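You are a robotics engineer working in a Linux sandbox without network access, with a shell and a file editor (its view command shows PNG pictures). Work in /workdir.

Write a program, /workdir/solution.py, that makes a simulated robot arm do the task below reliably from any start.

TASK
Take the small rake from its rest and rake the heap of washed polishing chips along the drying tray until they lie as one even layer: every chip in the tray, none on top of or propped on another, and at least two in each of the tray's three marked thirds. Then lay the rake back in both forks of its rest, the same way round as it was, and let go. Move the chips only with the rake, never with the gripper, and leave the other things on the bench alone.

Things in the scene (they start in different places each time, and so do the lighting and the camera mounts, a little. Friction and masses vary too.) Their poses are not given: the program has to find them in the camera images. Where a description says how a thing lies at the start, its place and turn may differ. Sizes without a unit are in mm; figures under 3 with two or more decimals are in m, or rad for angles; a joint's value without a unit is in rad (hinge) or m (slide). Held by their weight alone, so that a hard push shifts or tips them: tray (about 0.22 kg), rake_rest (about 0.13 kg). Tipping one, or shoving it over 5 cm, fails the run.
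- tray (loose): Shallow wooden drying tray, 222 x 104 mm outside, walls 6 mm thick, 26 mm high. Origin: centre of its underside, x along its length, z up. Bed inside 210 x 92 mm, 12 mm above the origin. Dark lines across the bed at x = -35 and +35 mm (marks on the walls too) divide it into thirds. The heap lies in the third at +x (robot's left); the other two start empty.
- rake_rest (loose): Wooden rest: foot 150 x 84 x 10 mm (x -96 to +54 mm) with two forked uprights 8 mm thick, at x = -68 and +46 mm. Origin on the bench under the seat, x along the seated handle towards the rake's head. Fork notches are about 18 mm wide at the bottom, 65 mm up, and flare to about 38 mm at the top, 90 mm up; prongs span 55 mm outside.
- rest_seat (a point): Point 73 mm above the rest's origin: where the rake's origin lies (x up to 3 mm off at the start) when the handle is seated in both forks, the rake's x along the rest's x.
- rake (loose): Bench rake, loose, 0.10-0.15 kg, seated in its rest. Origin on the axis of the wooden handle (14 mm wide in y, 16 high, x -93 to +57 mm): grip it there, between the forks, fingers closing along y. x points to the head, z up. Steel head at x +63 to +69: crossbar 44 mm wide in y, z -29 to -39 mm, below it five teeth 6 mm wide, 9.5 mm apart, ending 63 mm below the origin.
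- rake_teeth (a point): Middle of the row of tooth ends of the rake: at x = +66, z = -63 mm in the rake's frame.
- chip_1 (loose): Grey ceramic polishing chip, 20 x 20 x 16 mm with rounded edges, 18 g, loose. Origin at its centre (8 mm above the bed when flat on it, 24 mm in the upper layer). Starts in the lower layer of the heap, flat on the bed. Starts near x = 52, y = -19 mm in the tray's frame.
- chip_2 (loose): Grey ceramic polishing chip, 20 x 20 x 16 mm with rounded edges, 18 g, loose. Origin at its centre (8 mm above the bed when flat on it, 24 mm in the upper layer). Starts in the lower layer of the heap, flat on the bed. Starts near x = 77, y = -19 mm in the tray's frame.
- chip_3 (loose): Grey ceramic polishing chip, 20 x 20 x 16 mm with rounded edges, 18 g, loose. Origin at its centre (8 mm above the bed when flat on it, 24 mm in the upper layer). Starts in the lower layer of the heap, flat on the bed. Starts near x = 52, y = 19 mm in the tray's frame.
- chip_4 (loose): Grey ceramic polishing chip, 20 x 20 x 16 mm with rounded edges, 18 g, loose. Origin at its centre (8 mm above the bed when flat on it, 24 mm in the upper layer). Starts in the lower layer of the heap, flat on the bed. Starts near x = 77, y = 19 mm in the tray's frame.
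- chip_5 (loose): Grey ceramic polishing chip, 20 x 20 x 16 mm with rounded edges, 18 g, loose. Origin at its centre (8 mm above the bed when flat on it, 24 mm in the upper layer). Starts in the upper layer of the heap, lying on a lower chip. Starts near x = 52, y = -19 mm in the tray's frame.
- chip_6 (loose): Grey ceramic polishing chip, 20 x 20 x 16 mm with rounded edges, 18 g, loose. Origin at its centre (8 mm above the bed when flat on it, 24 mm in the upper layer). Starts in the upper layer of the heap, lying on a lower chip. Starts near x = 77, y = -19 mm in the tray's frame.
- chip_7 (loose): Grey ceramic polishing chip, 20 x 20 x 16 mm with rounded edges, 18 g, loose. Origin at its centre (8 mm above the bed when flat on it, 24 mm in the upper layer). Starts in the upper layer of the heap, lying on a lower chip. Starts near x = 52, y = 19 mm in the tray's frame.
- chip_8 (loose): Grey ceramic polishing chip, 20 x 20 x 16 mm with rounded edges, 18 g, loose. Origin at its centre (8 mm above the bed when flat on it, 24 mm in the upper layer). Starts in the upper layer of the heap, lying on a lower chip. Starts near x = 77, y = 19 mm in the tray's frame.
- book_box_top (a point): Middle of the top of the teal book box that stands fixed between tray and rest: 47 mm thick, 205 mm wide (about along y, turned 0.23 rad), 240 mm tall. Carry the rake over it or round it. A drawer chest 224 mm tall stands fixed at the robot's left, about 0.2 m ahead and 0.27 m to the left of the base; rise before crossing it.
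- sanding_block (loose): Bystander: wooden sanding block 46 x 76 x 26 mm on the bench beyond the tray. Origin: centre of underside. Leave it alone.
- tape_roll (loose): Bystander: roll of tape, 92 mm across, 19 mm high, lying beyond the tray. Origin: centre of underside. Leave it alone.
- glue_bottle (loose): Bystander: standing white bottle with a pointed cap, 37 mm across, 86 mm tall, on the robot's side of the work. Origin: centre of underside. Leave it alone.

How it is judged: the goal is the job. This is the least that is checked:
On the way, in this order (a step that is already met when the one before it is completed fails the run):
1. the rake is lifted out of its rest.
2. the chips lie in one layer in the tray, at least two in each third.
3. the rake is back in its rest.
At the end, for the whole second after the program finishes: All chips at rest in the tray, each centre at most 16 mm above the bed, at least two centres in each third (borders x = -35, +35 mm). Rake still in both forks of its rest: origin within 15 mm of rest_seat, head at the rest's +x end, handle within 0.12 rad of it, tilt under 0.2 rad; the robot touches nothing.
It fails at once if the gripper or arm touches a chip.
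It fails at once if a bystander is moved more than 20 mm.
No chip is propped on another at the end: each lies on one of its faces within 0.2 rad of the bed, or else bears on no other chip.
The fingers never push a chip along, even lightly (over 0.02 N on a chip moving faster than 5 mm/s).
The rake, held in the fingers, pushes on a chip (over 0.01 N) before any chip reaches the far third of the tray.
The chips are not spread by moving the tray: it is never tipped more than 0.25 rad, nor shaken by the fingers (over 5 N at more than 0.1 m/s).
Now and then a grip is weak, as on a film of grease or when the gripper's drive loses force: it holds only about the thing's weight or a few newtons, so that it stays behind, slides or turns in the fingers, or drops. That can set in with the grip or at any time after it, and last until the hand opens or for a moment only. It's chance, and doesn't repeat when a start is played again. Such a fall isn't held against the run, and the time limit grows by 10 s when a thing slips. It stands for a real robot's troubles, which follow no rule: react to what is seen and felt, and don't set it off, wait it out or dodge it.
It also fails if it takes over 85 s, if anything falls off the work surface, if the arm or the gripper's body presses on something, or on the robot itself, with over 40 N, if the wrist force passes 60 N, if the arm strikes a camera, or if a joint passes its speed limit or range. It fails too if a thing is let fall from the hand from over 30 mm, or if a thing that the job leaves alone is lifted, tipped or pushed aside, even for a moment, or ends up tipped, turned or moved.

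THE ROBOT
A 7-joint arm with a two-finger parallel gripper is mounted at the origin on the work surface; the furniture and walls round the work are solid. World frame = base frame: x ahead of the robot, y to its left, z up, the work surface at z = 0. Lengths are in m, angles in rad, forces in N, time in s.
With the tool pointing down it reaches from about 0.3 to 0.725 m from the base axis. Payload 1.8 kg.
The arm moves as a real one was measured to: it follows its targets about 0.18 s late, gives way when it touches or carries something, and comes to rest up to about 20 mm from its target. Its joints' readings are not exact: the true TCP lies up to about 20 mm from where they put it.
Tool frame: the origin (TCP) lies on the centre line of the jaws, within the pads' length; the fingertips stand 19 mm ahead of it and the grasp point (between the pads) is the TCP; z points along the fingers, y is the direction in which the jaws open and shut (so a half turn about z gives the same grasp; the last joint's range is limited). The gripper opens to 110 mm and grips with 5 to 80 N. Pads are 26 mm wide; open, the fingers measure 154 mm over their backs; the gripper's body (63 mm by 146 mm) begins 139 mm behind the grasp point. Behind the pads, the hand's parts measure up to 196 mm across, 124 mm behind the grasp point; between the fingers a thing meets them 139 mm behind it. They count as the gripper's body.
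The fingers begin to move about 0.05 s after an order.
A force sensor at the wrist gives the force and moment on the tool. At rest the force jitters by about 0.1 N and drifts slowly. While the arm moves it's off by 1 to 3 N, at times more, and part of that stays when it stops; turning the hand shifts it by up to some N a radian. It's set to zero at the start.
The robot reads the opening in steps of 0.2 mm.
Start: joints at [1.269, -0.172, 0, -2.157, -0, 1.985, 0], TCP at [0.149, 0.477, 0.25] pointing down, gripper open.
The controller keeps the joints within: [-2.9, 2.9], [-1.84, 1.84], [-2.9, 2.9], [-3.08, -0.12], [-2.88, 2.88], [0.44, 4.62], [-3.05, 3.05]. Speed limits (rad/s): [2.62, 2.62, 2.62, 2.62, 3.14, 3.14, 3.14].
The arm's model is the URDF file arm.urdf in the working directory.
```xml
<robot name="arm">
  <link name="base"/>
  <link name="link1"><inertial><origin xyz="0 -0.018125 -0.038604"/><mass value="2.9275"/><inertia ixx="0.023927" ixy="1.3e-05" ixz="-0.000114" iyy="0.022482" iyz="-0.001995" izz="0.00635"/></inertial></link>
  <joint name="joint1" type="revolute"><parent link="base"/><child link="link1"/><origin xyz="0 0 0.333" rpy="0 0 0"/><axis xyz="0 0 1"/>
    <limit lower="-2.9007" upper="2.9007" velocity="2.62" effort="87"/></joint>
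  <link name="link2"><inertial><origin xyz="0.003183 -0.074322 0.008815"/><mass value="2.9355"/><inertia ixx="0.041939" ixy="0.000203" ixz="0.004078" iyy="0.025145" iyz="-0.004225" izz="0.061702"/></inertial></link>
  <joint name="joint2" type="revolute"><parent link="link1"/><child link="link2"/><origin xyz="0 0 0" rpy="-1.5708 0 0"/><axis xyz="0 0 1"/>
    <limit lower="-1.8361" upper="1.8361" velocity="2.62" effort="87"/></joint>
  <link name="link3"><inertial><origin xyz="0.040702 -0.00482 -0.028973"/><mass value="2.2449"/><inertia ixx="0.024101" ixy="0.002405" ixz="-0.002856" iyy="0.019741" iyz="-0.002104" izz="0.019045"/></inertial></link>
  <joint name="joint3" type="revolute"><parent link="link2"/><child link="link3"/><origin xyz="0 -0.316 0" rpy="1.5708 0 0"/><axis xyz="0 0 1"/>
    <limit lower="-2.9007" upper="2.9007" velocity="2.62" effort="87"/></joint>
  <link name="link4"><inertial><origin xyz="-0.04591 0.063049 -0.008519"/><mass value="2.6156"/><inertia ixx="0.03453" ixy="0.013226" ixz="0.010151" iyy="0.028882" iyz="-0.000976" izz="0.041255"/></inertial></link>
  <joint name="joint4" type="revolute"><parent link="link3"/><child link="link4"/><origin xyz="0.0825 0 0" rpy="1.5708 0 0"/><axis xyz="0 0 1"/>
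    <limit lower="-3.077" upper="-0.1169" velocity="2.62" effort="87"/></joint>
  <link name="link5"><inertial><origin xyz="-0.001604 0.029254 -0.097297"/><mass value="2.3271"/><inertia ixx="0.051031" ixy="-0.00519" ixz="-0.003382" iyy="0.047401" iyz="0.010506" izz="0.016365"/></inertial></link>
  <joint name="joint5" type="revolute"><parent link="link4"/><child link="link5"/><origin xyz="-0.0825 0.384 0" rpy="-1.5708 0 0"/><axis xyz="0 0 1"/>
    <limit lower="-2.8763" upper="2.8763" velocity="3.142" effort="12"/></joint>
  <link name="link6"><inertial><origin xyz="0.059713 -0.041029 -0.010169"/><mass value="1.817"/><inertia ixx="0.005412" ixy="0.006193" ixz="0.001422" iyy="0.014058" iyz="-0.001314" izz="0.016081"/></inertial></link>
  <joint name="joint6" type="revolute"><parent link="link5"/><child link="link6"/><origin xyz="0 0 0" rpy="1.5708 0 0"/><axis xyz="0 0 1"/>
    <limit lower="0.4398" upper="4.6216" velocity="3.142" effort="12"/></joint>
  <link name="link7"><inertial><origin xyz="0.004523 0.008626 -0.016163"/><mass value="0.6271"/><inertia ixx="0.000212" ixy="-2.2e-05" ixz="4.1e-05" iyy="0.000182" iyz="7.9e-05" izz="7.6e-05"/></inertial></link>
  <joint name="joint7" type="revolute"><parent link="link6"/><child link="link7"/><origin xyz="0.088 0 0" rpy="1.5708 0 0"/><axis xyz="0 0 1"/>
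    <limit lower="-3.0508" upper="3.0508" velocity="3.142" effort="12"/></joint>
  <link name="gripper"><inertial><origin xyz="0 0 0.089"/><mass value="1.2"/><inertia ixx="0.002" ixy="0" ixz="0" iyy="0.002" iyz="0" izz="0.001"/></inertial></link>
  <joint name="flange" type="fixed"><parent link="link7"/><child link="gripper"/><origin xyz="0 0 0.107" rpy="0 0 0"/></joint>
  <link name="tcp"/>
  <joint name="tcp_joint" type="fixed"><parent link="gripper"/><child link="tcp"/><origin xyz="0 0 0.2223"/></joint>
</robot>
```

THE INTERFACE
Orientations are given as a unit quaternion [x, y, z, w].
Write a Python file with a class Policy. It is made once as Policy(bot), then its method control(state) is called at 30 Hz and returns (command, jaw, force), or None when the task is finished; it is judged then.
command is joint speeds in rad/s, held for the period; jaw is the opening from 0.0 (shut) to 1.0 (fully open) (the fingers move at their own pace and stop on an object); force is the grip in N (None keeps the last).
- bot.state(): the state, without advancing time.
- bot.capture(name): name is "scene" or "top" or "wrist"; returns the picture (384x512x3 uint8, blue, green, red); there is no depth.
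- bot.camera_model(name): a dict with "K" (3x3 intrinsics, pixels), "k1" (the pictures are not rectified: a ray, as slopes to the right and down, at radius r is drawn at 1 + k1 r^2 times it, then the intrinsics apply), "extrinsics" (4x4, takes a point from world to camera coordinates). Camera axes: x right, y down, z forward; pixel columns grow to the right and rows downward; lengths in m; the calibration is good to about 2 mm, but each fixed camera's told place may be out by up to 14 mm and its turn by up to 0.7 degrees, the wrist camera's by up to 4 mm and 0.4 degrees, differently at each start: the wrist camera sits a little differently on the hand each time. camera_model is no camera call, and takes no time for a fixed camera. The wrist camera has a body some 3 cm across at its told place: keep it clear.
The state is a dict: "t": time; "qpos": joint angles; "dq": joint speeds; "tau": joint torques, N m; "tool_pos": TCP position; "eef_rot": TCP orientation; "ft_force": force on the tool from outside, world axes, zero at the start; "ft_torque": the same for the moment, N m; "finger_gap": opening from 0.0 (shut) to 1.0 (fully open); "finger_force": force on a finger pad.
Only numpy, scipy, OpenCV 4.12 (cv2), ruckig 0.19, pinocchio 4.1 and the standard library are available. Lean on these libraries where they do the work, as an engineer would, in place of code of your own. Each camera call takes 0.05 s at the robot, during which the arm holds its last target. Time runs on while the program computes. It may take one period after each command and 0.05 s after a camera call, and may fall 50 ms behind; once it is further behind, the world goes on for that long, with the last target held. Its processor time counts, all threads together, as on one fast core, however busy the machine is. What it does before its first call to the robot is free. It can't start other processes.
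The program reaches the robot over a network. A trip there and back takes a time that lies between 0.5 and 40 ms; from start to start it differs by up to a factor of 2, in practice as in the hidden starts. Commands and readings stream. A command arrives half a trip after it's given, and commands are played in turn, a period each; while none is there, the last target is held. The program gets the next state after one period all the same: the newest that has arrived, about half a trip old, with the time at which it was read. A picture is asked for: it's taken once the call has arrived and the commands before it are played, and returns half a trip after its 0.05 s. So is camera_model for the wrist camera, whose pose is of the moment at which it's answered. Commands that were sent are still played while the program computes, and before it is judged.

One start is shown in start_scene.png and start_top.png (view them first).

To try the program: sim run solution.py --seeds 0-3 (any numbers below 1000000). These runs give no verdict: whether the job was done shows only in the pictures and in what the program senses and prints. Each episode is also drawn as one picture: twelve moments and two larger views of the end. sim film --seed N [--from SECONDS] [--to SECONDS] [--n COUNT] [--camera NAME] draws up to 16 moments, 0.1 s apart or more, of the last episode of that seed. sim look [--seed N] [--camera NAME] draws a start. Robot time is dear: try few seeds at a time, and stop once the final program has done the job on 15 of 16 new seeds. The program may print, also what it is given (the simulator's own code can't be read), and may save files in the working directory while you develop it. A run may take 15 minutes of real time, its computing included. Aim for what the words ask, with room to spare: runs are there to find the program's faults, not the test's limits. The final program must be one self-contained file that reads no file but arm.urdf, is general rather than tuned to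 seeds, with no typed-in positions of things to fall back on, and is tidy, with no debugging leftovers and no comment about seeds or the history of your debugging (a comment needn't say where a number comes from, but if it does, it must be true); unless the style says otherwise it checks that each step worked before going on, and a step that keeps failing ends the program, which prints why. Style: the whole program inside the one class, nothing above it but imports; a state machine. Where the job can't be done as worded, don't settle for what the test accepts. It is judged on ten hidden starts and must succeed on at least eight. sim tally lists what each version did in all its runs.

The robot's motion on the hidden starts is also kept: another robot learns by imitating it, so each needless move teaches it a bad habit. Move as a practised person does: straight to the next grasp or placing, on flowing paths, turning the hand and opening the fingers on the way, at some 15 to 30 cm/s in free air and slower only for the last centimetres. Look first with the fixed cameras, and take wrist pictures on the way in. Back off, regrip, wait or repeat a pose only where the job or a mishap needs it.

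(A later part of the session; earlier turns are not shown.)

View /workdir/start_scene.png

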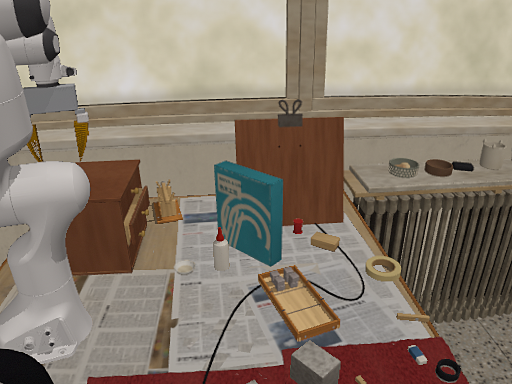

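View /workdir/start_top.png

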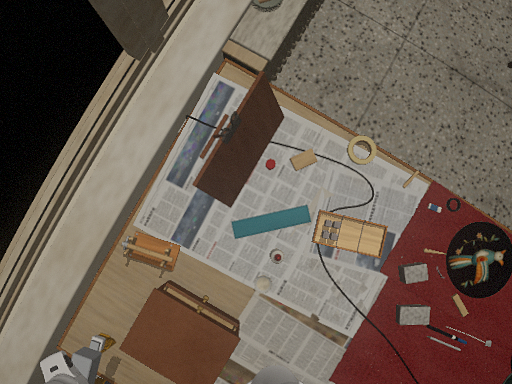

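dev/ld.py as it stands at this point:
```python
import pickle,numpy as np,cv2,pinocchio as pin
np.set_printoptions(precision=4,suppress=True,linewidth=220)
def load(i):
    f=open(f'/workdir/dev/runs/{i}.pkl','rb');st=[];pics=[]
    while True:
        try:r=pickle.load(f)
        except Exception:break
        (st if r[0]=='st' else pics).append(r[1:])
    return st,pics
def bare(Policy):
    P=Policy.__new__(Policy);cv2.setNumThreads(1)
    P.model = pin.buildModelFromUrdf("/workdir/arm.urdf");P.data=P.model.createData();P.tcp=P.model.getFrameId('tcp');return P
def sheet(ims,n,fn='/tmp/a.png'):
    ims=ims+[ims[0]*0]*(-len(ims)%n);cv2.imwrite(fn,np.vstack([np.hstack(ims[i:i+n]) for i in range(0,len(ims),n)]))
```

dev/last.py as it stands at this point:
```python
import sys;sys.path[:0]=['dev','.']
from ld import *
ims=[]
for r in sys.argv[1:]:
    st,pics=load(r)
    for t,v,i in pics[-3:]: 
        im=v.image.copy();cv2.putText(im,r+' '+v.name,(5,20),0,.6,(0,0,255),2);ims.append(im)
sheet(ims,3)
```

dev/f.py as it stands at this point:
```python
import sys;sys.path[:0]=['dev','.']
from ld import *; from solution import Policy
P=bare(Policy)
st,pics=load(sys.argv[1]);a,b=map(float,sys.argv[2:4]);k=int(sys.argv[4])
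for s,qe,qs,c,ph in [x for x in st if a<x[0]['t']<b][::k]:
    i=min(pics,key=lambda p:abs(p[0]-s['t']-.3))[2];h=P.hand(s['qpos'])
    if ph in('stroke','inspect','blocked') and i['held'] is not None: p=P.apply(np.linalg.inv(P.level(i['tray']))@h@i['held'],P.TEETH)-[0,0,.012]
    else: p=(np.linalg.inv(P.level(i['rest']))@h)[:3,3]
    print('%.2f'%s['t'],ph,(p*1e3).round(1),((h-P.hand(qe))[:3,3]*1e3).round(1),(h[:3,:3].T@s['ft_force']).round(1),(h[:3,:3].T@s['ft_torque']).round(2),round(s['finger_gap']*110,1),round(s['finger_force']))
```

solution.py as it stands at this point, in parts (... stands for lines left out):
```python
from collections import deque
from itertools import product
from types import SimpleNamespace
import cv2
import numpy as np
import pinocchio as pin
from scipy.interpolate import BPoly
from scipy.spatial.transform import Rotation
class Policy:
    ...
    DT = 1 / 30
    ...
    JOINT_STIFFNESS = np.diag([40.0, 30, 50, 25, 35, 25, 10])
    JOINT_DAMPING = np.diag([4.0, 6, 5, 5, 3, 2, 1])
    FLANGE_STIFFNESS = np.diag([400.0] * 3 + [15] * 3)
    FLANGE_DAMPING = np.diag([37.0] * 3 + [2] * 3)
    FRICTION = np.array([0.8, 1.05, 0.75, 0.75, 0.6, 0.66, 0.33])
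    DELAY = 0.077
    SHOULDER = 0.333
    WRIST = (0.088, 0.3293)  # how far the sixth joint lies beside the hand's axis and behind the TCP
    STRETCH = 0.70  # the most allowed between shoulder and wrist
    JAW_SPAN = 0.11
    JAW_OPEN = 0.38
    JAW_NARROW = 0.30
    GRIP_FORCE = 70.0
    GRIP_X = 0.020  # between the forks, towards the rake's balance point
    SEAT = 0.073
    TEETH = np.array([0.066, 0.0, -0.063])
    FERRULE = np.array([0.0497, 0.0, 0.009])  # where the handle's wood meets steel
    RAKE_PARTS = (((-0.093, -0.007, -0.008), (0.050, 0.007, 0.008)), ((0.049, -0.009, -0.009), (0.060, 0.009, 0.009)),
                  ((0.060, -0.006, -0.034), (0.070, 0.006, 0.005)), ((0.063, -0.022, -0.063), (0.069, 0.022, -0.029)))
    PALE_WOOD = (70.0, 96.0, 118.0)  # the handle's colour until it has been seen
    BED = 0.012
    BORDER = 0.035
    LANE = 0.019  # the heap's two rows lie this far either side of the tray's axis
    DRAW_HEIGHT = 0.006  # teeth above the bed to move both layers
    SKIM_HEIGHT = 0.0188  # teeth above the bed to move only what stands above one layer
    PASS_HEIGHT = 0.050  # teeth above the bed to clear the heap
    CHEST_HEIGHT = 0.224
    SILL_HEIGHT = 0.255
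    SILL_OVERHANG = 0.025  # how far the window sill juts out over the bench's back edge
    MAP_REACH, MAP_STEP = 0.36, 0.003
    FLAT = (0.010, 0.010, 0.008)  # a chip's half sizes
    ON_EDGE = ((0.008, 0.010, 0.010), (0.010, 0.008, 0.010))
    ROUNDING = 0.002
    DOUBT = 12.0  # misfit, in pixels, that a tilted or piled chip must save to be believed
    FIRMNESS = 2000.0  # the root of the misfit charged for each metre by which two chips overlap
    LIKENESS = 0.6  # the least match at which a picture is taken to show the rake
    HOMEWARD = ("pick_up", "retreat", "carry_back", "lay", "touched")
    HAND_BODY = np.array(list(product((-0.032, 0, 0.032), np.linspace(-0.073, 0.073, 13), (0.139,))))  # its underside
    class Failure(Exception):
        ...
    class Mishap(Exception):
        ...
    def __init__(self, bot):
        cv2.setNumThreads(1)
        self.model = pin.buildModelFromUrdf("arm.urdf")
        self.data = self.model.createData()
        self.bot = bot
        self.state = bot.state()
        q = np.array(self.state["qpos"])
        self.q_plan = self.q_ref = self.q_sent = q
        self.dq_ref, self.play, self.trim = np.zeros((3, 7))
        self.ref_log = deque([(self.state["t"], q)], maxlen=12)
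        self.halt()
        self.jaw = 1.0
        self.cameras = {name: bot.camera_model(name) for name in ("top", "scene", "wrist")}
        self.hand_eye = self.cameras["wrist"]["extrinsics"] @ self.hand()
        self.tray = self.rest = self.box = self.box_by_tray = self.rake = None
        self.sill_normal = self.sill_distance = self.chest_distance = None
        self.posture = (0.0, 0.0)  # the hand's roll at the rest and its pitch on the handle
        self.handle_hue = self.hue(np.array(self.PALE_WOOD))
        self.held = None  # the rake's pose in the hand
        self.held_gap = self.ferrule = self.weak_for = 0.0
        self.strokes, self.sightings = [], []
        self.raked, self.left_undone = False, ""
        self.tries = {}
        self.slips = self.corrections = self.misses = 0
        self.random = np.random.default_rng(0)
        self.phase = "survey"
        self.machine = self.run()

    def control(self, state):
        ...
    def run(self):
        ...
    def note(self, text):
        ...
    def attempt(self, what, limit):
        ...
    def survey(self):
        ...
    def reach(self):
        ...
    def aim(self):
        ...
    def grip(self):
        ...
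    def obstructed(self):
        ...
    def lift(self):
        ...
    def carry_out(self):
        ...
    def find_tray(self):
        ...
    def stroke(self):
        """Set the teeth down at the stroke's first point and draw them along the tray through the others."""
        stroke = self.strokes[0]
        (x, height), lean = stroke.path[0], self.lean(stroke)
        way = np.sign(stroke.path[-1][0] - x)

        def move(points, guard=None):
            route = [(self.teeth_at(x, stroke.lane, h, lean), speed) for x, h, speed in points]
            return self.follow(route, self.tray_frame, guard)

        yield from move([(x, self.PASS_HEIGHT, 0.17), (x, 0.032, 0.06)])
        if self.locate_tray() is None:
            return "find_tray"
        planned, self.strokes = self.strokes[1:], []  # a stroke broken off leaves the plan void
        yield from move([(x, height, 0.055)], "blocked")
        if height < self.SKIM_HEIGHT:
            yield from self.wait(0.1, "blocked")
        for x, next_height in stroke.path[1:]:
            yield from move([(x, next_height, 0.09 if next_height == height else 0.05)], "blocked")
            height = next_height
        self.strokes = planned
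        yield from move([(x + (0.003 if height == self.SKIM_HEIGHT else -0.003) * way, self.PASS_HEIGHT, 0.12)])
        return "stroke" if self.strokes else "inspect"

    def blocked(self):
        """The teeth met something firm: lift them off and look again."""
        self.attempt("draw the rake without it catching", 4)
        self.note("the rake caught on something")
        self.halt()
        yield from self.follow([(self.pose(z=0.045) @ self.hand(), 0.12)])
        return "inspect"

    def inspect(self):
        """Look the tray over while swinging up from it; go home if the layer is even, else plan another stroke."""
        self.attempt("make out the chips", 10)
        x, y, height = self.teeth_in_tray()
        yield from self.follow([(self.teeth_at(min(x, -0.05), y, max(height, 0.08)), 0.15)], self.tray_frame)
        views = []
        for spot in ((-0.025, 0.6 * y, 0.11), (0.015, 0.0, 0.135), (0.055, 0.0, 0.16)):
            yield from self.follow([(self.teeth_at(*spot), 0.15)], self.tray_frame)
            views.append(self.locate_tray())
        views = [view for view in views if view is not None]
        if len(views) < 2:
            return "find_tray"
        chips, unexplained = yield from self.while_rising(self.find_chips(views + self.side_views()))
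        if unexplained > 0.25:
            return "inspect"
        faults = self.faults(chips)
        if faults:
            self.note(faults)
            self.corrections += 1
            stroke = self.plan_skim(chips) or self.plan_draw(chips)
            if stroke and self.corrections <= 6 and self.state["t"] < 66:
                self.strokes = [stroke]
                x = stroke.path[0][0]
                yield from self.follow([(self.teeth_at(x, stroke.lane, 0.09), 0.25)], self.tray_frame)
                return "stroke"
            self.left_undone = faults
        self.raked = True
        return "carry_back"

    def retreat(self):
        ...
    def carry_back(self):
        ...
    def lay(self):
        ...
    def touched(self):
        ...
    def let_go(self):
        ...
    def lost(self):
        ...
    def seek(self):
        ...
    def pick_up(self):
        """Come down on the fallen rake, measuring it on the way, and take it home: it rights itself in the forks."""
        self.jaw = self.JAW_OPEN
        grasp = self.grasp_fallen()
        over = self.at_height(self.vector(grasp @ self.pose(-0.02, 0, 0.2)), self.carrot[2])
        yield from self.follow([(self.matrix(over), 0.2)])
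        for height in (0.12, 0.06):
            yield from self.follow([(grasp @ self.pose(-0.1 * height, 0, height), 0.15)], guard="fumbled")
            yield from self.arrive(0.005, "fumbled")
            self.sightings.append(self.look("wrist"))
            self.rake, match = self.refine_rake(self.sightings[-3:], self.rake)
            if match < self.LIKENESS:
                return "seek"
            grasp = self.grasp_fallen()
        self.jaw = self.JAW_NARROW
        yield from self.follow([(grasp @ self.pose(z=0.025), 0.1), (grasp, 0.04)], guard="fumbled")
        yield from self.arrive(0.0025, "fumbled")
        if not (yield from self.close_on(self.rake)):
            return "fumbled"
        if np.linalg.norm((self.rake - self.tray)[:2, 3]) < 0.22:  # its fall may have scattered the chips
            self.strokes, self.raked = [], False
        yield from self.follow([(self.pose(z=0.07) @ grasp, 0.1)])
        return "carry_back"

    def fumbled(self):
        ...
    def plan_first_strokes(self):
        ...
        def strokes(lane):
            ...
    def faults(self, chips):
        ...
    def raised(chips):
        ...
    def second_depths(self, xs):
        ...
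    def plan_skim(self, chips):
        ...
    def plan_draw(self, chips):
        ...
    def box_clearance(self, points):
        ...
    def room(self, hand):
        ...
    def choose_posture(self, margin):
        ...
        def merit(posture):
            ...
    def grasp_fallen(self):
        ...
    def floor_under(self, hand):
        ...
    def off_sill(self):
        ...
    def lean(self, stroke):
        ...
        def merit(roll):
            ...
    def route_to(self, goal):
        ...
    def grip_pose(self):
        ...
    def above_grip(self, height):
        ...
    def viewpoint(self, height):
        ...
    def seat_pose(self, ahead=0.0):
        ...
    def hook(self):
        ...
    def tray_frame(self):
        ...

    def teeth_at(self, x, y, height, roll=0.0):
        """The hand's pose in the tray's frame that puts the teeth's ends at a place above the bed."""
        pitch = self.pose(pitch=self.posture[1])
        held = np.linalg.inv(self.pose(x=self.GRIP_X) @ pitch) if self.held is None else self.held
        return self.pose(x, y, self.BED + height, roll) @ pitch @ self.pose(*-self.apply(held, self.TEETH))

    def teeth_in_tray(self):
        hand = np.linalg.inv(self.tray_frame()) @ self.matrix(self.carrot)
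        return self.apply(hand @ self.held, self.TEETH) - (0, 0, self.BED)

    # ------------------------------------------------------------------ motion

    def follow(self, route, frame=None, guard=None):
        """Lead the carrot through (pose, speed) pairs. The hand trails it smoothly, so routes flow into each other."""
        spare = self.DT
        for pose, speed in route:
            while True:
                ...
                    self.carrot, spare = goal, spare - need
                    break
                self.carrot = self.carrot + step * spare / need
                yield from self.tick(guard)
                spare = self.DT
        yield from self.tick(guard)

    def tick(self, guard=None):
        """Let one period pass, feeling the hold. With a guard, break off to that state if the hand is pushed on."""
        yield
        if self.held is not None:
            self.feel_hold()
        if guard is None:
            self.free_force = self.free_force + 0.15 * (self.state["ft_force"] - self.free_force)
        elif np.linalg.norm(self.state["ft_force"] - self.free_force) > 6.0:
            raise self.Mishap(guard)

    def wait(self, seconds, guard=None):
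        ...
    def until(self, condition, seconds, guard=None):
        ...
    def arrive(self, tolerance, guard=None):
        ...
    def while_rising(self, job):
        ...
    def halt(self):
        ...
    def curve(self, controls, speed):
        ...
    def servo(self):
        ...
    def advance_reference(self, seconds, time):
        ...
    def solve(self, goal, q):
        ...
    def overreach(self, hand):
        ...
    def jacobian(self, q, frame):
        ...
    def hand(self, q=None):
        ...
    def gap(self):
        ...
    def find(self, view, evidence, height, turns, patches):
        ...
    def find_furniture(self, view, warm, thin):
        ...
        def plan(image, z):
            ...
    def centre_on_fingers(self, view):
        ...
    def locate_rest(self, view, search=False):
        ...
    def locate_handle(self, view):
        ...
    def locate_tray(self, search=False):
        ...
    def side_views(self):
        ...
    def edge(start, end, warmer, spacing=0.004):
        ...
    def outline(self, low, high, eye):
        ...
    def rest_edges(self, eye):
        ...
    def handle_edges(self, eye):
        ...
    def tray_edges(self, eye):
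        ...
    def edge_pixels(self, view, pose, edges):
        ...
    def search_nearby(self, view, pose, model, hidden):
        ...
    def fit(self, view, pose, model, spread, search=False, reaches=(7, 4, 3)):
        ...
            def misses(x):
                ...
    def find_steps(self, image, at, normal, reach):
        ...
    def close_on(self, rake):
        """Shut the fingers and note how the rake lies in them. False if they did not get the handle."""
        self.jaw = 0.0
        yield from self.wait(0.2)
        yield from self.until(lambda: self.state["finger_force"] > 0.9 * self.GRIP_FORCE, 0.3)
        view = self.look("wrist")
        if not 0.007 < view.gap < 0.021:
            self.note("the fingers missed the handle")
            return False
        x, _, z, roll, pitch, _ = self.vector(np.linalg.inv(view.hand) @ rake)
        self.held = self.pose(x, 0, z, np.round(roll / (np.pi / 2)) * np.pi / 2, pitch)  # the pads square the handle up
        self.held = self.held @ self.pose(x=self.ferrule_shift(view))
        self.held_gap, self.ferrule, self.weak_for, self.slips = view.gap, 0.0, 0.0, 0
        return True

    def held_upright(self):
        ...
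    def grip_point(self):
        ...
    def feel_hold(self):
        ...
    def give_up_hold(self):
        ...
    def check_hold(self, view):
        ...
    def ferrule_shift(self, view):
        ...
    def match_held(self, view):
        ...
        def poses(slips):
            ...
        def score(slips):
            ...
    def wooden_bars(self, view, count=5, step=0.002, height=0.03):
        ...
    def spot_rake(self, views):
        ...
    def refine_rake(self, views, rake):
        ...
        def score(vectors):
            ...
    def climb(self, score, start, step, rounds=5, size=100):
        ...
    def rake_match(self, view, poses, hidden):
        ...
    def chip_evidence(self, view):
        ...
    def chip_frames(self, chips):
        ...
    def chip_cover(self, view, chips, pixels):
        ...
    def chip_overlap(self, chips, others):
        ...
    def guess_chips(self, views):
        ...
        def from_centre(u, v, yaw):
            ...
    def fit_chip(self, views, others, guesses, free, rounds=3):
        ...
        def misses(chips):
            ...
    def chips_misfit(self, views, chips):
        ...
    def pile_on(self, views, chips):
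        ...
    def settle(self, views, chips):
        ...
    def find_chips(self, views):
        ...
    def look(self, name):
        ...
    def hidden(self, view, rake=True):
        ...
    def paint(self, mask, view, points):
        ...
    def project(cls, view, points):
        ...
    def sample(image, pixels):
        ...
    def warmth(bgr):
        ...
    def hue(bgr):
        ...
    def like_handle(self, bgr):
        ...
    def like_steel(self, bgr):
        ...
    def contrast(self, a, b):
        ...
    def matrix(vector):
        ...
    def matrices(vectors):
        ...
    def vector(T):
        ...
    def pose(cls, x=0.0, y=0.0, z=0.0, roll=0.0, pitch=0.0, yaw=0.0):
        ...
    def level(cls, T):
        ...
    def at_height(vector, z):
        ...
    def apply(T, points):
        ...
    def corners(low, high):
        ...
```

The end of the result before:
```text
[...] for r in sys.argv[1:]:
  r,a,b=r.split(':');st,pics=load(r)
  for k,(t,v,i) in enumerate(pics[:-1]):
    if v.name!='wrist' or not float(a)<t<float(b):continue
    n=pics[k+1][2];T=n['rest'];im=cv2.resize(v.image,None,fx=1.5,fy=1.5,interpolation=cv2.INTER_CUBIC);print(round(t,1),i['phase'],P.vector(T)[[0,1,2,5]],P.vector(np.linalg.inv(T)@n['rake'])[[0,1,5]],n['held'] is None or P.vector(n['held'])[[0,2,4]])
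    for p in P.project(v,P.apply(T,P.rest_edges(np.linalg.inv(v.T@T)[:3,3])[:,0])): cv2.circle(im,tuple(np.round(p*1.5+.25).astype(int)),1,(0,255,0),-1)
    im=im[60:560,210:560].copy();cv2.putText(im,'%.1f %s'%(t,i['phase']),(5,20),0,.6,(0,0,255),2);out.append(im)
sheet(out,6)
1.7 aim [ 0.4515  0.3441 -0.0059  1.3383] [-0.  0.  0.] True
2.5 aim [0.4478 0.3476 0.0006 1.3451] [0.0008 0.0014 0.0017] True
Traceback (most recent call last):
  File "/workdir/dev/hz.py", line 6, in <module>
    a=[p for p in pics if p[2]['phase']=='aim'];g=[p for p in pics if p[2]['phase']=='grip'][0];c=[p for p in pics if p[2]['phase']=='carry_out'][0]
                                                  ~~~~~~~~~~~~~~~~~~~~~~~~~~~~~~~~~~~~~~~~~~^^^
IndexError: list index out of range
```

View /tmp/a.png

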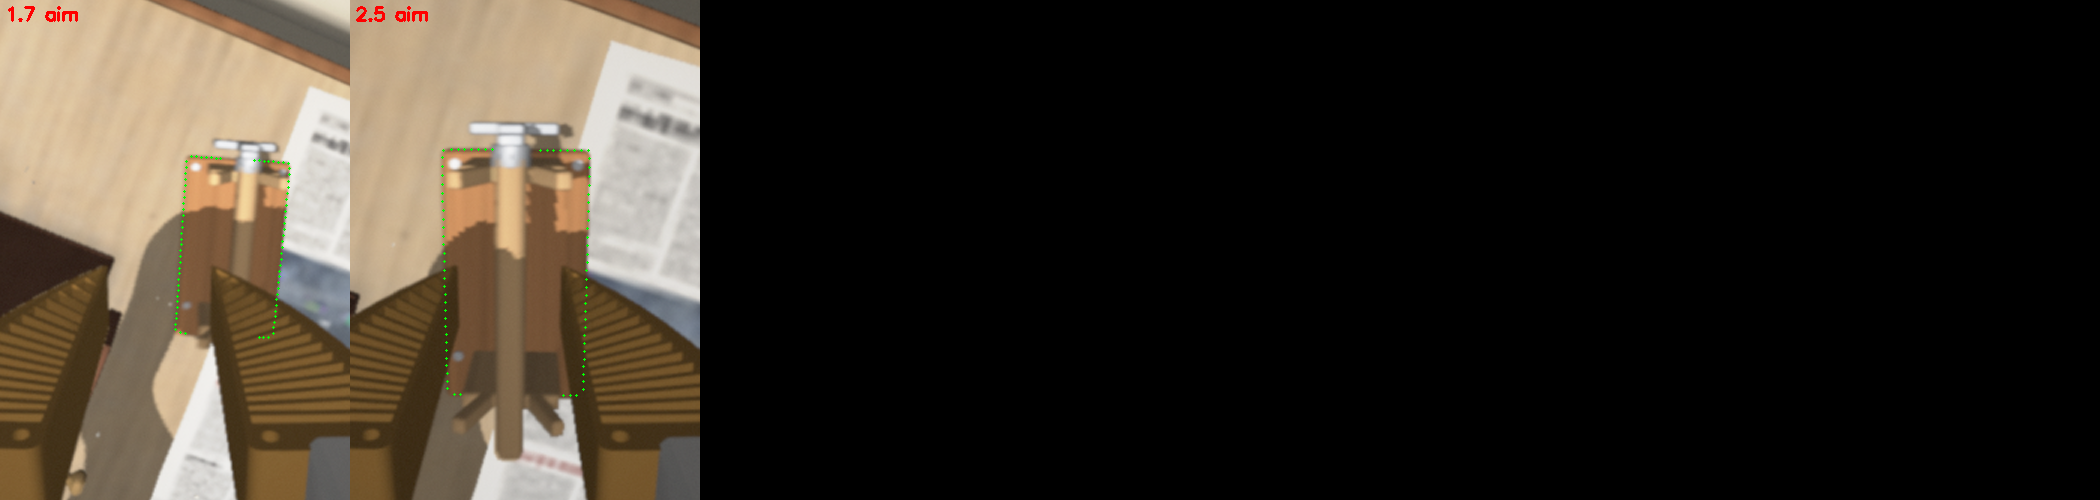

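```bash
cd /workdir && python3 - <<'E'
import sys;sys.path[:0]=['dev','.']
from ld import *; from solution import Policy
P=bare(Policy)
for r in '52e 498 f4d f35 6f2 c0a 02f 05f 173 39e 4dc 6e8 c02 f3a f48 acb'.split():
    st,pics=load(r);t0=[p[0] for p in pics if p[2]['phase']=='stroke'][0]
    f=np.array([s[0]['ft_force'][2] for s in st if t0+.1<s[0]['t']<t0+.95]);print(r,(f-f[:6].mean()).round(1))
E
```

```text
52e [-0.6 -0.1  0.1  0.1  0.3  0.3  0.8  0.6  0.7  0.9  0.3  0.1  0.8  0.6  0.1  0.2  0.1  0.1  0.   0.1  0.3  0.2  0.2 -0.  -0.2]
498 [-0.4 -0.1 -0.   0.   0.2  0.3 -0.1  0.1 -0.   0.4  0.5  0.2  0.4 -0.2 -0.6 -0.4  0.1 -0.3  0.1 -0.3 -0.3 -0.7 -0.8 -0.7 -0.7]
f4d [-0.4 -0.  -0.1  0.1  0.1  0.3  0.8  0.4  0.3  0.5  0.4  0.2  0.6  0.3  0.8  0.1 -0.1  0.3  0.5  0.2  0.2 -0.1  0.1  0.2  0.3]
f35 [-0.  -0.1 -0.1 -0.2  0.2  0.2  0.1  0.1  0.2  0.3  0.2  0.3  0.2 -0.1  0.3 -0.4 -0.4 -0.7 -0.4 -0.1 -0.5 -0.4 -0.5 -0.5 -0.2]
6f2 [ 0.1 -0.3 -0.3 -0.   0.   0.6  0.5  0.9  0.8  0.9  1.3  1.1  0.5  0.6  0.3 -0.1  0.1  0.   0.1 -0.2 -0.4 -0.3 -0.1 -0.1 -0.3]
c0a [-0.1  0.  -0.2 -0.1 -0.   0.4  0.3  0.6  0.4  0.6  0.7  0.3 -0.2 -0.1  0.1  0.4 -0.1 -0.5 -0.3  0.1  0.1 -0.2  0.1 -0.   0.1  0.1]
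02f [-0.6 -0.4  0.2 -0.   0.4  0.4  0.2  0.4  0.5  0.1 -0.2 -0.7 -0.7 -0.5 -0.5 -0.5 -0.2  0.  -0.3 -0.4 -0.6 -0.5 -0.6 -0.2 -0.2]
05f [-0.3 -0.2  0.1  0.1  0.1  0.1  0.1  0.4  0.2  0.3  0.2  0.4  0.5  0.6  0.4  0.1 -0.2 -0.3 -0.8 -1.  -0.5 -0.5 -0.1 -0.3 -0.2]
173 [-0.3  0.1 -0.2 -0.1  0.4  0.1  0.   0.   0.3 -0.1  0.2  0.5  0.4  0.9  0.2  0.2 -0.1  0.  -0.  -0.6 -0.6 -0.4 -0.2 -0.4 -0.3]
39e [-0.7  0.5 -0.4  0.2  0.2  0.1  0.1  0.2  0.4  0.4  0.9  0.2  0.6 -0.2 -0.2  0.   0.5  0.2 -0.   0.5  0.5  0.3 -0.2 -0.1 -0.4 -0.2]
4dc [-0.2 -0.1 -0.1 -0.  -0.1  0.5  0.1  0.3 -0.1 -0.1 -0.4 -0.7  0.2  0.6  0.3  0.   0.1 -0.3 -0.3  0.  -0.1 -0.2 -0.4 -0.4 -0.7]
6e8 [-0.5 -0.2  0.  -0.2  0.3  0.5  0.7  0.5  0.9  0.3  0.2  0.1 -0.1  0.1 -0.2  0.3 -0.1  0.3 -0.3 -0.2 -0.3  0.1 -0.2 -0.1 -0.2]
c02 [-0.2 -0.3 -0.1  0.3 -0.3  0.6  0.4  0.3  1.3  1.3  1.   1.1  0.9  1.2  0.2  0.3  0.4  0.6  0.3 -0.1 -0.7 -0.3 -0.1 -0.2 -0. ]
f3a [-0.3  0.1 -0.4  0.1  0.5  0.1  0.4  0.3 -0.2  0.6  0.2  0.1 -0.2 -0.4 -0.  -0.4  0.4  0.1 -0.1 -0.4 -0.4  0.  -0.2  0.  -0.2]
f48 [-0.7 -0.2  0.   0.2  0.4  0.3  0.2  0.1  0.4  0.  -0.6 -0.2 -0.5 -0.1  0.4 -0.2 -0.1 -0.2 -0.1 -0.6 -0.5 -0.9 -0.8 -0.8 -0.8]
acb [-0.4  0.1 -0.3  0.2  0.1  0.4 -0.1 -0.1  0.4 -0.  -0.2 -0.7 -0.7 -0.3 -0.2 -0.3 -0.2 -0.3 -0.4 -0.3 -0.9 -0.5 -0.8 -0.7 -0.4]
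```

```bash
cd /workdir && python3 - <<'E'
s=open('solution.py').read()
def rep(a,b,n=1):
    global s
    assert s.count(a)==n,(a,s.count(a))
    s=s.replace(a,b)
def between(a,b,new):
    global s
    i=s.index(a);j=s.index(b,i);s=s[:i]+new+s[j:]
rep('''        yield from move([(x, height, 0.055)], "blocked")
        if height < self.SKIM_HEIGHT:
            yield from self.wait(0.1, "blocked")
''','''        if height < self.SKIM_HEIGHT and not self.bed_felt:
            yield from move([(x, 0.008, 0.055)], "blocked")
            yield from self.touch_bed()
        yield from move([(x, height, 0.055)], "blocked")
        if height < self.SKIM_HEIGHT:
            yield from self.wait(0.1, "blocked")
''')
rep('''    def blocked(self):''','''    def touch_bed(self):
        """Sink until the teeth touch the bed, which gives their height more exactly than the camera does."""
        for _ in range(round(0.036 / 0.025 / self.DT)):
            self.carrot = self.at_height(self.carrot, self.carrot[2] - 0.025 * self.DT)
            yield from self.tick("blocked", 12.0)
            if self.state["ft_force"][2] - self.free_force[2] > 2.2:
                break
        error = self.teeth_in_tray(self.hand())[2] + self.bed_offset
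        if not -0.022 < error < 0.009:
            raise self.Mishap("blocked")
        self.bed_offset, self.bed_felt = error, True
        self.carrot = self.at_height(self.carrot, self.hand()[2, 3] + 0.002)
        self.trail.extend([self.carrot] * len(self.trail))
        self.note(f"bed {1000*error:.1f}")

    def blocked(self):''')
rep("def tick(self, guard=None):","def tick(self, guard=None, limit=6.0):")
rep("self.free_force) > 6.0:","self.free_force) > limit:")
rep("self.pose(x, y, self.BED + height, roll)","self.pose(x, y, self.BED + self.bed_offset + height, roll)")
between("    def teeth_in_tray","    # ------------------------------------------------------------------ motion",'''    def teeth_in_tray(self, hand):
        """Where the teeth's ends are over the bed, for a pose of the hand."""
        return self.apply(np.linalg.inv(self.tray_frame()) @ hand @ self.held, self.TEETH) - (0, 0, self.BED + self.bed_offset)

''')
rep("self.teeth_in_tray()","self.teeth_in_tray(self.matrix(self.carrot))")
rep('''        self.strokes, self.sightings = [], []
''','''        self.bed_offset, self.bed_felt = 0.0, False  # how far above where it is seen the teeth feel the bed
        self.strokes, self.sightings = [], []
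''')
rep("view.gap, 0.0, 0.0, 0\n","view.gap, 0.0, 0.0, 0\n        self.bed_felt = False\n")
rep("yield from self.follow([(self.pose(z=0.07) @ grasp, 0.1)])","yield from self.follow([(self.pose(z=0.03) @ grasp, 0.1), (self.pose(z=max(0.19 - grasp[2, 3], 0.06)) @ grasp, 0.2)])")
open('solution.py','w').write(s)
E
python3 dev/last.py 52e 498; cp /tmp/a.png /tmp/b.png; cat solution.py dev/logger.py > dev/try.py; sim run dev/try.py --seeds 26,28,10,27
```

View /tmp/b.png

```text
seed 26: ran (34.18 s, 0.3 s of it while the program computed)
  peaks (forces smoothed over 0.04 s; joint_speed as a share of its limit): {'wrist_N': 4.01, 'joint_speed': 0.31}
  printed:
    RUN 52e
    9.5 s: bed -11.6
    9.5 s: the rake caught on something
      chips 12.8 (78,-17,f) (77,17,f) (76,16,P) (76,-17,P) (54,-19,f) (54,18,f) (53,-20,P) (51,21,P)
    12.8 s: a chip at x = 53 mm lies on or against another; a chip at x = 51 mm lies on or against another; a chip at x = 76 mm lies on or against another; a chip at x = 76 mm lies on or against another; the far third holds fewer than two chips; the middle third holds fewer than two chips
      chips 17.9 (78,17,f) (78,-17,f) (76,-17,P) (54,-19,f) (53,-20,P) (52,23,f) (10,5,e) (1,24,e)
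    17.9 s: a chip at x = 53 mm lies on or against another; a chip at x = 76 mm lies on or against another; the far third holds fewer than two chips
      chips 22.8 (78,17,f) (77,-16,f) (54,-18,f) (52,23,f) (14,-19,e) (10,5,e) (1,24,e) (-5,-26,e)
    22.8 s: the far third holds fewer than two chips
      chips 27.6 (78,17,f) (78,-16,f) (54,-19,f) (52,23,f) (14,-19,e) (-5,-26,e) (-48,27,e) (-48,5,e)
    reach@0.0 aim@1.7 grip@2.4 lift@3.5 carry_out@4.1 stroke@7.1 blocked@9.5 inspect@9.9 stroke@13.5 inspect@15.6 stroke@18.6 inspect@20.7 stroke@23.4 inspect@25.8 carry_back@27.6 lay@30.2 let_go@31.8 done@32.7
seed 28: ran (23.73 s, 0.13 s of it while the program computed)
  peaks (forces smoothed over 0.04 s; joint_speed as a share of its limit): {'wrist_N': 2.85, 'joint_speed': 0.42}
  printed:
    RUN 2ae
    9.7 s: bed -5.7
      chips 17.2 (77,-18,f) (54,-22,f) (6,-23,e) (-9,23,f) (-15,-24,e) (-27,20,f) (-58,25,e) (-78,23,e)
    reach@0.0 aim@1.9 grip@2.6 lift@4.3 carry_out@4.9 stroke@7.7 inspect@15.1 carry_back@17.2 lay@19.6 let_go@21.2 done@22.3
seed 10: ran (24.07 s, 0.12 s of it while the program computed)
  peaks (forces smoothed over 0.04 s; joint_speed as a share of its limit): {'wrist_N': 2.74, 'joint_speed': 0.35}
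  printed:
    RUN 348
    9.9 s: bed -4.6
      chips 17.4 (77,-17,f) (53,-17,f) (13,-23,f) (-9,18,f) (-14,-9,e) (-28,23,f) (-55,20,f) (-75,19,f)
    reach@0.0 aim@2.1 grip@2.8 lift@4.2 carry_out@4.8 stroke@7.8 inspect@15.3 carry_back@17.4 lay@20.0 let_go@21.5 done@22.6
seed 27: ran (23.38 s, 0.12 s of it while the program computed)
  peaks (forces smoothed over 0.04 s; joint_speed as a share of its limit): {'wrist_N': 3.57, 'joint_speed': 0.23}
  printed:
    RUN 498
    9.3 s: bed -6.6
      chips 16.9 (63,-21,f) (44,-16,f) (15,-24,f) (-3,-25,e) (-7,22,f) (-27,24,f) (-54,27,f) (-72,23,e)
    reach@0.0 aim@1.8 grip@2.5 lift@3.5 carry_out@4.1 stroke@7.1 inspect@14.8 carry_back@16.9 lay@19.4 let_go@21.0 done@21.9
seed 10 drawn, picture: /workdir/pics/film_40_10.png
seed 26 drawn, picture: /workdir/pics/film_40_26.png
seed 27 drawn, picture: /workdir/pics/film_40_27.png
seed 28 drawn, picture: /workdir/pics/film_40_28.png
4 run
```

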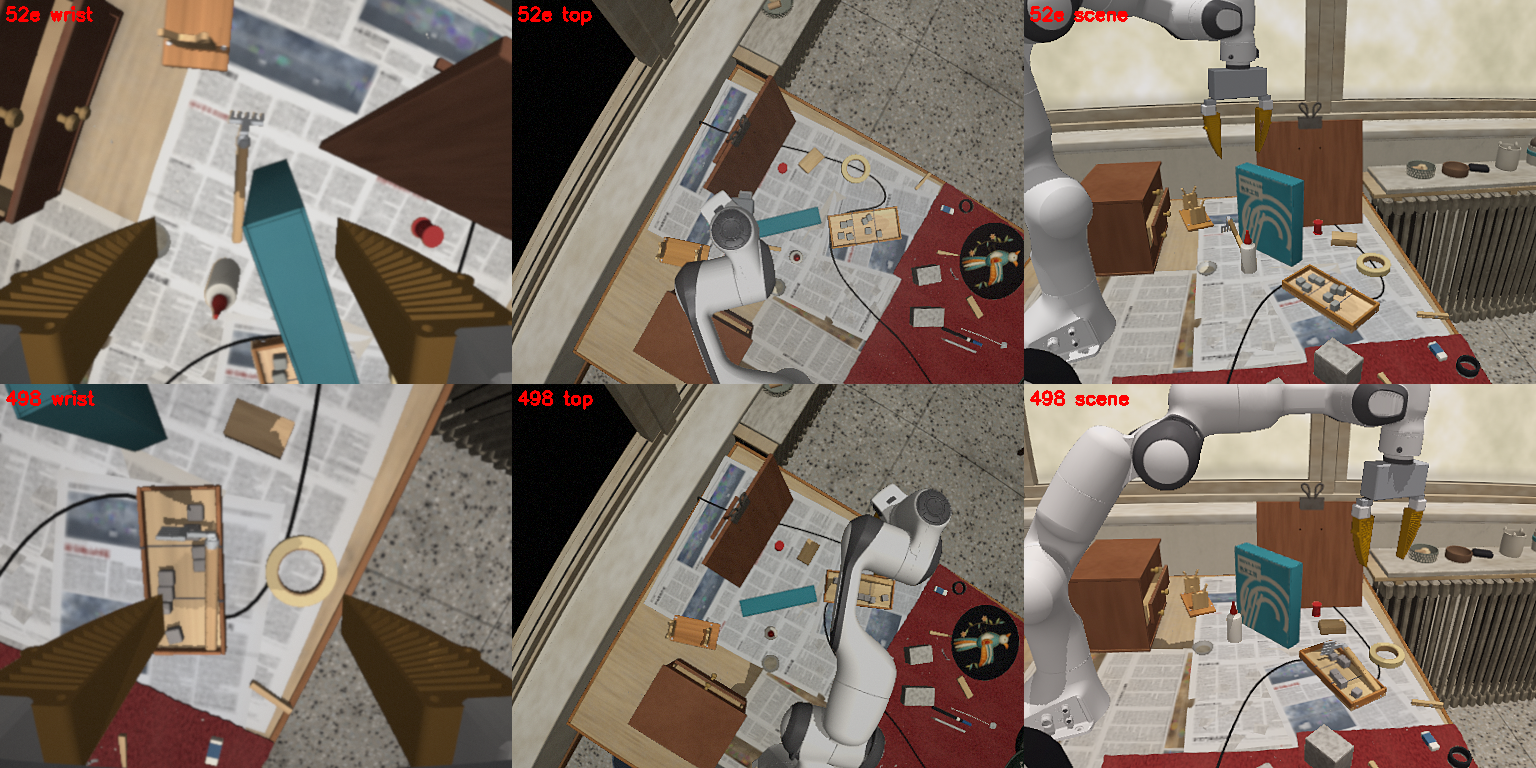

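```bash
cd /workdir && python3 dev/f.py 52e 9.2 9.9 1; echo; python3 dev/f.py 498 9.1 10.0 1; python3 dev/f.py 498 13.3 15 3; python3 dev/f.py 348 9.7 10.3 1
```

```text
9.22 stroke [104.7  17.1  -4.6] [-0.4 -0.5  2.9] [ 0.5 -0.2 -1.4] [0.02 0.28 0.  ] 11.2 70
9.26 stroke [104.6  17.2  -5.4] [-0.4 -0.5  2.9] [-0.1  0.1 -1.4] [ 0.02  0.29 -0.01] 11.2 70
9.29 stroke [97.5 19.6 -6.6] [-0.4 -0.5  2.9] [ 0.2 -0.  -1.5] [ 0.01  0.28 -0.01] 11.2 70
9.32 stroke [97.5 19.6 -7.5] [-0.4 -0.5  2.9] [-0.2  0.2 -1.5] [-0.    0.29  0.  ] 11.2 70
9.36 stroke [97.5 19.6 -8.3] [-0.4 -0.5  2.9] [-0.1  0.  -1.3] [ 0.01  0.29 -0.01] 11.2 70
9.39 stroke [97.5 19.5 -9.2] [-0.4 -0.5  2.9] [-0.   0.4 -1.2] [ 0.    0.28 -0.01] 11.2 70
9.43 stroke [ 97.5  19.5 -10. ] [-0.4 -0.5  2.8] [-0.2  0.1 -1.2] [ 0.01  0.28 -0.  ] 11.2 70
9.46 stroke [ 97.6  19.5 -10.8] [-0.4 -0.4  2.9] [ 0.1 -0.  -1.2] [0.   0.29 0.02] 11.2 70
9.49 stroke [ 97.6  19.5 -11.6] [-0.4 -0.4  2.3] [0.1 0.2 1. ] [0.1  0.25 0.  ] 11.2 70
9.53 blocked [ 97.4  19.3 -12.1] [-0.2 -0.5  1.7] [0.1 1.  4.2] [0.38 0.02 0.08] 11.2 71
9.56 blocked [ 97.4  19.2 -12. ] [-0.  -0.5  1.4] [1.1 1.5 3.9] [ 0.52 -0.22  0.07] 11.2 71
9.59 blocked [ 97.4  19.  -11.9] [ 0.1 -0.3  1. ] [0.5 0.7 2.8] [ 0.37 -0.02  0.07] 11.2 71
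9.62 blocked [ 97.4  18.9 -11.7] [ 0.3 -0.2  0.8] [ 0.6 -0.   0.8] [ 0.09 -0.03  0.04] 11.2 70
9.66 blocked [ 97.4  18.8 -11.5] [ 0.4 -0.1  0.2] [ 0.9  0.3 -0.4] [0.09 0.07 0.02] 11.2 70
9.69 blocked [ 97.4  18.8 -11.5] [ 0.4 -0.1 -0.7] [ 0.4 -0.2 -0.4] [-0.04  0.17  0.01] 11.2 70
9.72 blocked [ 97.4  18.8 -11.5] [ 0.4 -0.  -2. ] [ 0.5 -0.1 -0.4] [0.03 0.16 0.03] 11.2 70
9.76 blocked [ 97.4  18.8 -11.4] [ 0.4  0.  -3.7] [ 0.4 -0.3 -0.9] [-0.02  0.17  0.01] 11.2 70
9.79 blocked [ 97.4  18.8 -11.3] [ 0.4  0.1 -5.8] [ 0.4  0.1 -1.9] [0.02 0.29 0.  ] 11.2 70
9.82 blocked [ 97.4  18.8 -10.8] [ 0.4  0.1 -8. ] [ 0.3 -0.  -2. ] [-0.    0.27  0.01] 11.2 70
9.86 blocked [ 97.5  18.8 -10. ] [  0.3   0.2 -10.3] [ 0.2  0.1 -2.4] [0.03 0.3  0.02] 11.2 70
9.89 blocked [97.7 18.9 -8.7] [  0.3   0.3 -12.5] [ 0.   0.1 -2.9] [ 0.03  0.29 -0.  ] 11.2 70

9.12 stroke [101.6  20.9  -1.1] [-0.2 -0.2  2.8] [ 0.5  0.6 -1.2] [-0.04  0.11  0.01] 11.2 70
9.15 stroke [101.6  20.9  -1.9] [-0.2 -0.2  2.8] [ 0.6  0.4 -1.4] [-0.02  0.11 -0.  ] 11.2 70
9.18 stroke [101.6  20.9  -2.7] [-0.2 -0.2  2.8] [ 0.2  0.3 -1.3] [-0.01  0.12  0.01] 11.2 70
9.22 stroke [101.6  20.9  -3.5] [-0.2 -0.2  2.8] [ 0.5  0.2 -1.3] [-0.01  0.12  0.  ] 11.2 70
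9.25 stroke [101.6  20.9  -4.4] [-0.2 -0.2  2.8] [ 0.4  0.1 -1.4] [-0.01  0.11  0.01] 11.2 70
9.28 stroke [101.6  20.9  -5.2] [-0.2 -0.2  2.8] [ 0.1  0.3 -1.3] [-0.01  0.12 -0.02] 11.2 70
9.32 stroke [101.6  20.9  -6.1] [-0.2 -0.2  2.8] [ 0.2  0.3 -1.3] [-0.01  0.13  0.01] 11.2 70
9.35 stroke [101.6  20.8  -6.8] [-0.2 -0.2  2.3] [-0.5  1.   2. ] [0.21 0.22 0.01] 11.2 70
9.38 stroke [101.5  20.6  -7.1] [ 0.  -0.3  1.6] [-0.7  1.1  3.6] [0.36 0.06 0.05] 11.2 70
9.42 stroke [101.5  20.6  -7.1] [ 0.  -0.4  0.9] [0.1 1.3 3.9] [ 0.45 -0.09  0.07] 11.2 70
9.45 stroke [101.5  20.5  -7. ] [ 0.1 -0.3  0.1] [-0.1  1.1  3.1] [ 0.38 -0.04  0.05] 11.2 70
9.48 stroke [101.5  20.4  -6.7] [ 0.2 -0.4 -0.5] [0.7 0.3 0.7] [ 0.08 -0.19  0.02] 11.2 70
9.52 stroke [101.5  20.1  -6.3] [ 0.4 -0.3 -0.9] [ 0.1  0.2 -0.8] [ 0.04  0.12 -0.01] 11.2 70
9.55 stroke [101.6  20.   -6.1] [ 0.5 -0.3 -1.5] [ 0.1 -0.1 -0.8] [-0.04  0.11  0.01] 11.2 70
9.58 stroke [101.6  20.   -6. ] [ 0.6 -0.3 -2.2] [ 0.1 -0.1 -0.9] [-0.06  0.12  0.01] 11.2 70
9.62 stroke [101.6  20.1  -6. ] [ 0.5 -0.2 -2.9] [-0.1 -0.  -1.5] [-0.05  0.15 -0.  ] 11.2 70
9.65 stroke [101.7  20.4  -6. ] [ 0.2  0.1 -3.6] [ 0.2  0.  -1.4] [-0.02  0.11  0.01] 11.2 70
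9.68 stroke [101.7  20.7  -5.9] [ 0.1  0.5 -4.1] [ 0.2  0.1 -1.7] [-0.01  0.11  0.01] 11.2 70
9.72 stroke [101.8  20.9  -5.7] [ 0.   1.1 -4.2] [ 0.4  0.2 -1.4] [0.01 0.13 0.01] 11.2 70
9.75 stroke [101.8  20.8  -5.2] [ 0.2  1.9 -4.1] [ 0.3  0.5 -1.4] [0.   0.11 0.  ] 11.2 70
9.78 stroke [101.7  20.6  -4.6] [ 0.5  3.  -3.6] [ 0.3  0.4 -1.2] [-0.01  0.07 -0.01] 11.2 70
9.82 stroke [101.4  20.3  -3.8] [ 1.   4.3 -3. ] [ 0.7  0.4 -1.6] [-0.03  0.06  0.  ] 11.2 70
9.85 stroke [100.7  20.   -3. ] [ 1.4  5.7 -2.2] [ 0.6  0.5 -1.6] [-0.04  0.02  0.  ] 11.2 70
9.88 stroke [99.7 19.7 -2.2] [ 1.8  7.  -1.5] [ 0.7 -0.3 -1.2] [-0.03  0.02 -0.01] 11.2 70
9.92 stroke [98.3 19.5 -1.6] [ 2.1  8.1 -0.9] [ 0.6 -0.5 -1.3] [-0.07  0.02 -0.  ] 11.2 70
9.95 stroke [96.6 19.5 -1.2] [ 2.2  9.1 -0.4] [ 0.6  0.2 -1.3] [-0.04  0.02  0.01] 11.2 70
9.98 stroke [94.4 19.6 -0.9] [ 2.2  9.9 -0.1] [ 1.2 -0.3 -1.2] [-0.03 -0.04  0.01] 11.2 70
13.31 stroke [100.9 -18.7  38.7] [-0.5  0.3  5.5] [ 1.7 -0.3 -1.1] [-0.07 -0.04  0.02] 11.2 70
13.41 stroke [102.2 -18.9  34.5] [0.1 1.7 5.9] [ 0.1  0.  -1. ] [-0.   0.1  0. ] 11.2 70
13.51 stroke [102.  -19.1  29.7] [0.4 1.8 6.3] [ 0.7 -0.  -1.1] [-0.04  0.1   0.01] 11.2 70
13.61 stroke [101.4 -18.9  24.8] [0.3 1.2 6.5] [ 0.3  0.1 -1.5] [-0.03  0.1  -0.02] 11.2 70
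13.71 stroke [100.  -18.6  19.7] [0.1 0.8 6. ] [ 0.8  0.3 -1.1] [-0.    0.14 -0.01] 11.2 70
13.81 stroke [ 99.  -18.4  14.9] [0.2 3.5 3.9] [ 0.4 -0.5 -1.2] [-0.03  0.1  -0.  ] 11.2 70
13.91 stroke [ 97.  -18.2  11.3] [0.8 8.3 1.3] [ 0.9  0.2 -1.9] [-0.05  0.03  0.  ] 11.2 70
14.01 stroke [ 91.7 -18.1   9.8] [ 1.2 11.7 -0.2] [ 1.1 -0.1 -1.8] [ 0.03 -0.03  0.01] 11.2 70
14.11 stroke [ 83.1 -18.8   9.8] [ 1.9 12.2 -0.3] [ 0.9 -0.2 -1.1] [ 0.    0.06 -0.01] 11.2 70
14.21 stroke [ 72.6 -19.3  12.2] [ 1.8 11.4  0. ] [ 0.6 -0.1 -1.5] [0.   0.08 0.01] 11.2 70
14.31 stroke [ 62.7 -19.2  12.5] [ 1.5 10.5  0.3] [ 1.1 -0.3 -1.7] [-0.02  0.08  0.01] 11.2 70
14.41 stroke [ 53.6 -19.2  12.5] [ 1.5 10.4  0.3] [ 0.1  0.3 -1.1] [-0.03  0.11  0.  ] 11.2 70
14.51 stroke [ 44.9 -19.2  12.4] [ 1.5 10.8  0.2] [ 0.5  0.6 -1.6] [-0.    0.11  0.  ] 11.2 70
14.61 stroke [ 36.1 -19.2  12.3] [ 1.6 10.8  0.1] [ 0.9 -0.4 -1.8] [-0.02  0.05  0.  ] 11.2 70
14.71 stroke [ 27.1 -19.2  12.4] [ 1.4  9.3 -1.3] [ 0.5  0.  -1. ] [-0.03  0.1  -0.02] 11.2 70
14.81 inspect [ 18.7 -19.1  13.2] [ 0.9  6.  -5.4] [ 0.4  0.4 -1.5] [ 0.01  0.19 -0.01] 11.2 70
14.91 inspect [ 12.5 -19.   16.8] [  0.3   2.6 -10.9] [ 0.2  0.9 -2.2] [-0.    0.23 -0.  ] 11.2 70
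9.72 stroke [100.4  19.6   8.3] [-0.5 -0.7  2.9] [-0.3  0.1 -0.8] [-0.02  1.06 -0.01] 11.2 70
9.76 stroke [100.3  19.6   7.5] [-0.6 -0.7  3. ] [-0.4  0.2 -0.9] [-0.01  1.07  0.  ] 11.2 70
9.79 stroke [100.3  19.6   6.7] [-0.6 -0.7  3. ] [-0.5  0.2 -0.7] [-0.02  1.06 -0.  ] 11.2 70
9.82 stroke [100.4  19.6   5.8] [-0.6 -0.6  2.9] [-0.3  0.7 -0.6] [0.02 1.03 0.01] 11.2 70
9.86 stroke [100.5  19.7   5. ] [-0.6 -0.6  3. ] [0.1 0.9 0.4] [0.09 0.95 0.  ] 11.2 70
9.89 stroke [100.6  19.6   4.5] [-0.6 -0.5  2.6] [0.4 0.8 1.6] [0.13 0.83 0.  ] 11.2 71
9.93 stroke [100.6  19.4   4.2] [-0.4 -0.5  1.9] [0.4 1.  2.7] [ 0.17  0.77 -0.01] 11.4 71
9.96 stroke [100.7  19.1   4.2] [-0.1 -0.5  1.1] [0.5 1.1 3.1] [0.2  0.79 0.01] 11.4 71
9.99 stroke [100.7  18.8   4.3] [ 0.1 -0.6  0.3] [0.3 0.5 2.4] [ 0.07  0.82 -0.  ] 11.4 71
10.03 stroke [100.6  18.6   4.7] [ 0.3 -0.7 -0.3] [-0.1  1.1  0.6] [ 0.18  0.95 -0.  ] 11.2 70
10.06 stroke [100.6  18.3   5.1] [ 0.4 -0.8 -0.8] [-0.2  0.5  0.1] [0.01 0.98 0.  ] 11.2 70
10.09 stroke [100.6  18.2   5.5] [ 0.5 -0.8 -1.2] [-0.3  0.8 -0.2] [ 0.04  1.03 -0.  ] 11.2 70
10.12 stroke [100.6  18.2   5.7] [ 0.5 -0.7 -1.8] [-0.1  0.4 -0.4] [-0.01  1.06 -0.  ] 11.2 70
10.16 stroke [100.8  18.4   5.8] [ 0.4 -0.4 -2.5] [-0.4  0.5 -0.6] [ 0.03  1.07 -0.02] 11.2 70
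10.19 stroke [101.1  18.7   5.9] [ 0.3 -0.  -3. ] [-0.6  0.4 -0.9] [ 0.02  1.1  -0.01] 11.2 70
10.22 stroke [101.3  18.9   6.1] [ 0.2  0.5 -3.4] [-0.5  0.5 -1. ] [0.04 1.07 0.01] 11.2 70
10.26 stroke [101.5  19.    6.4] [ 0.4  1.2 -3.6] [-0.6  0.4 -1.1] [0.04 1.1  0.01] 11.2 70
10.29 stroke [101.6  18.9   6.8] [ 0.7  2.1 -3.5] [-0.1  0.4 -1.3] [ 0.03  1.09 -0.  ] 11.2 70
```

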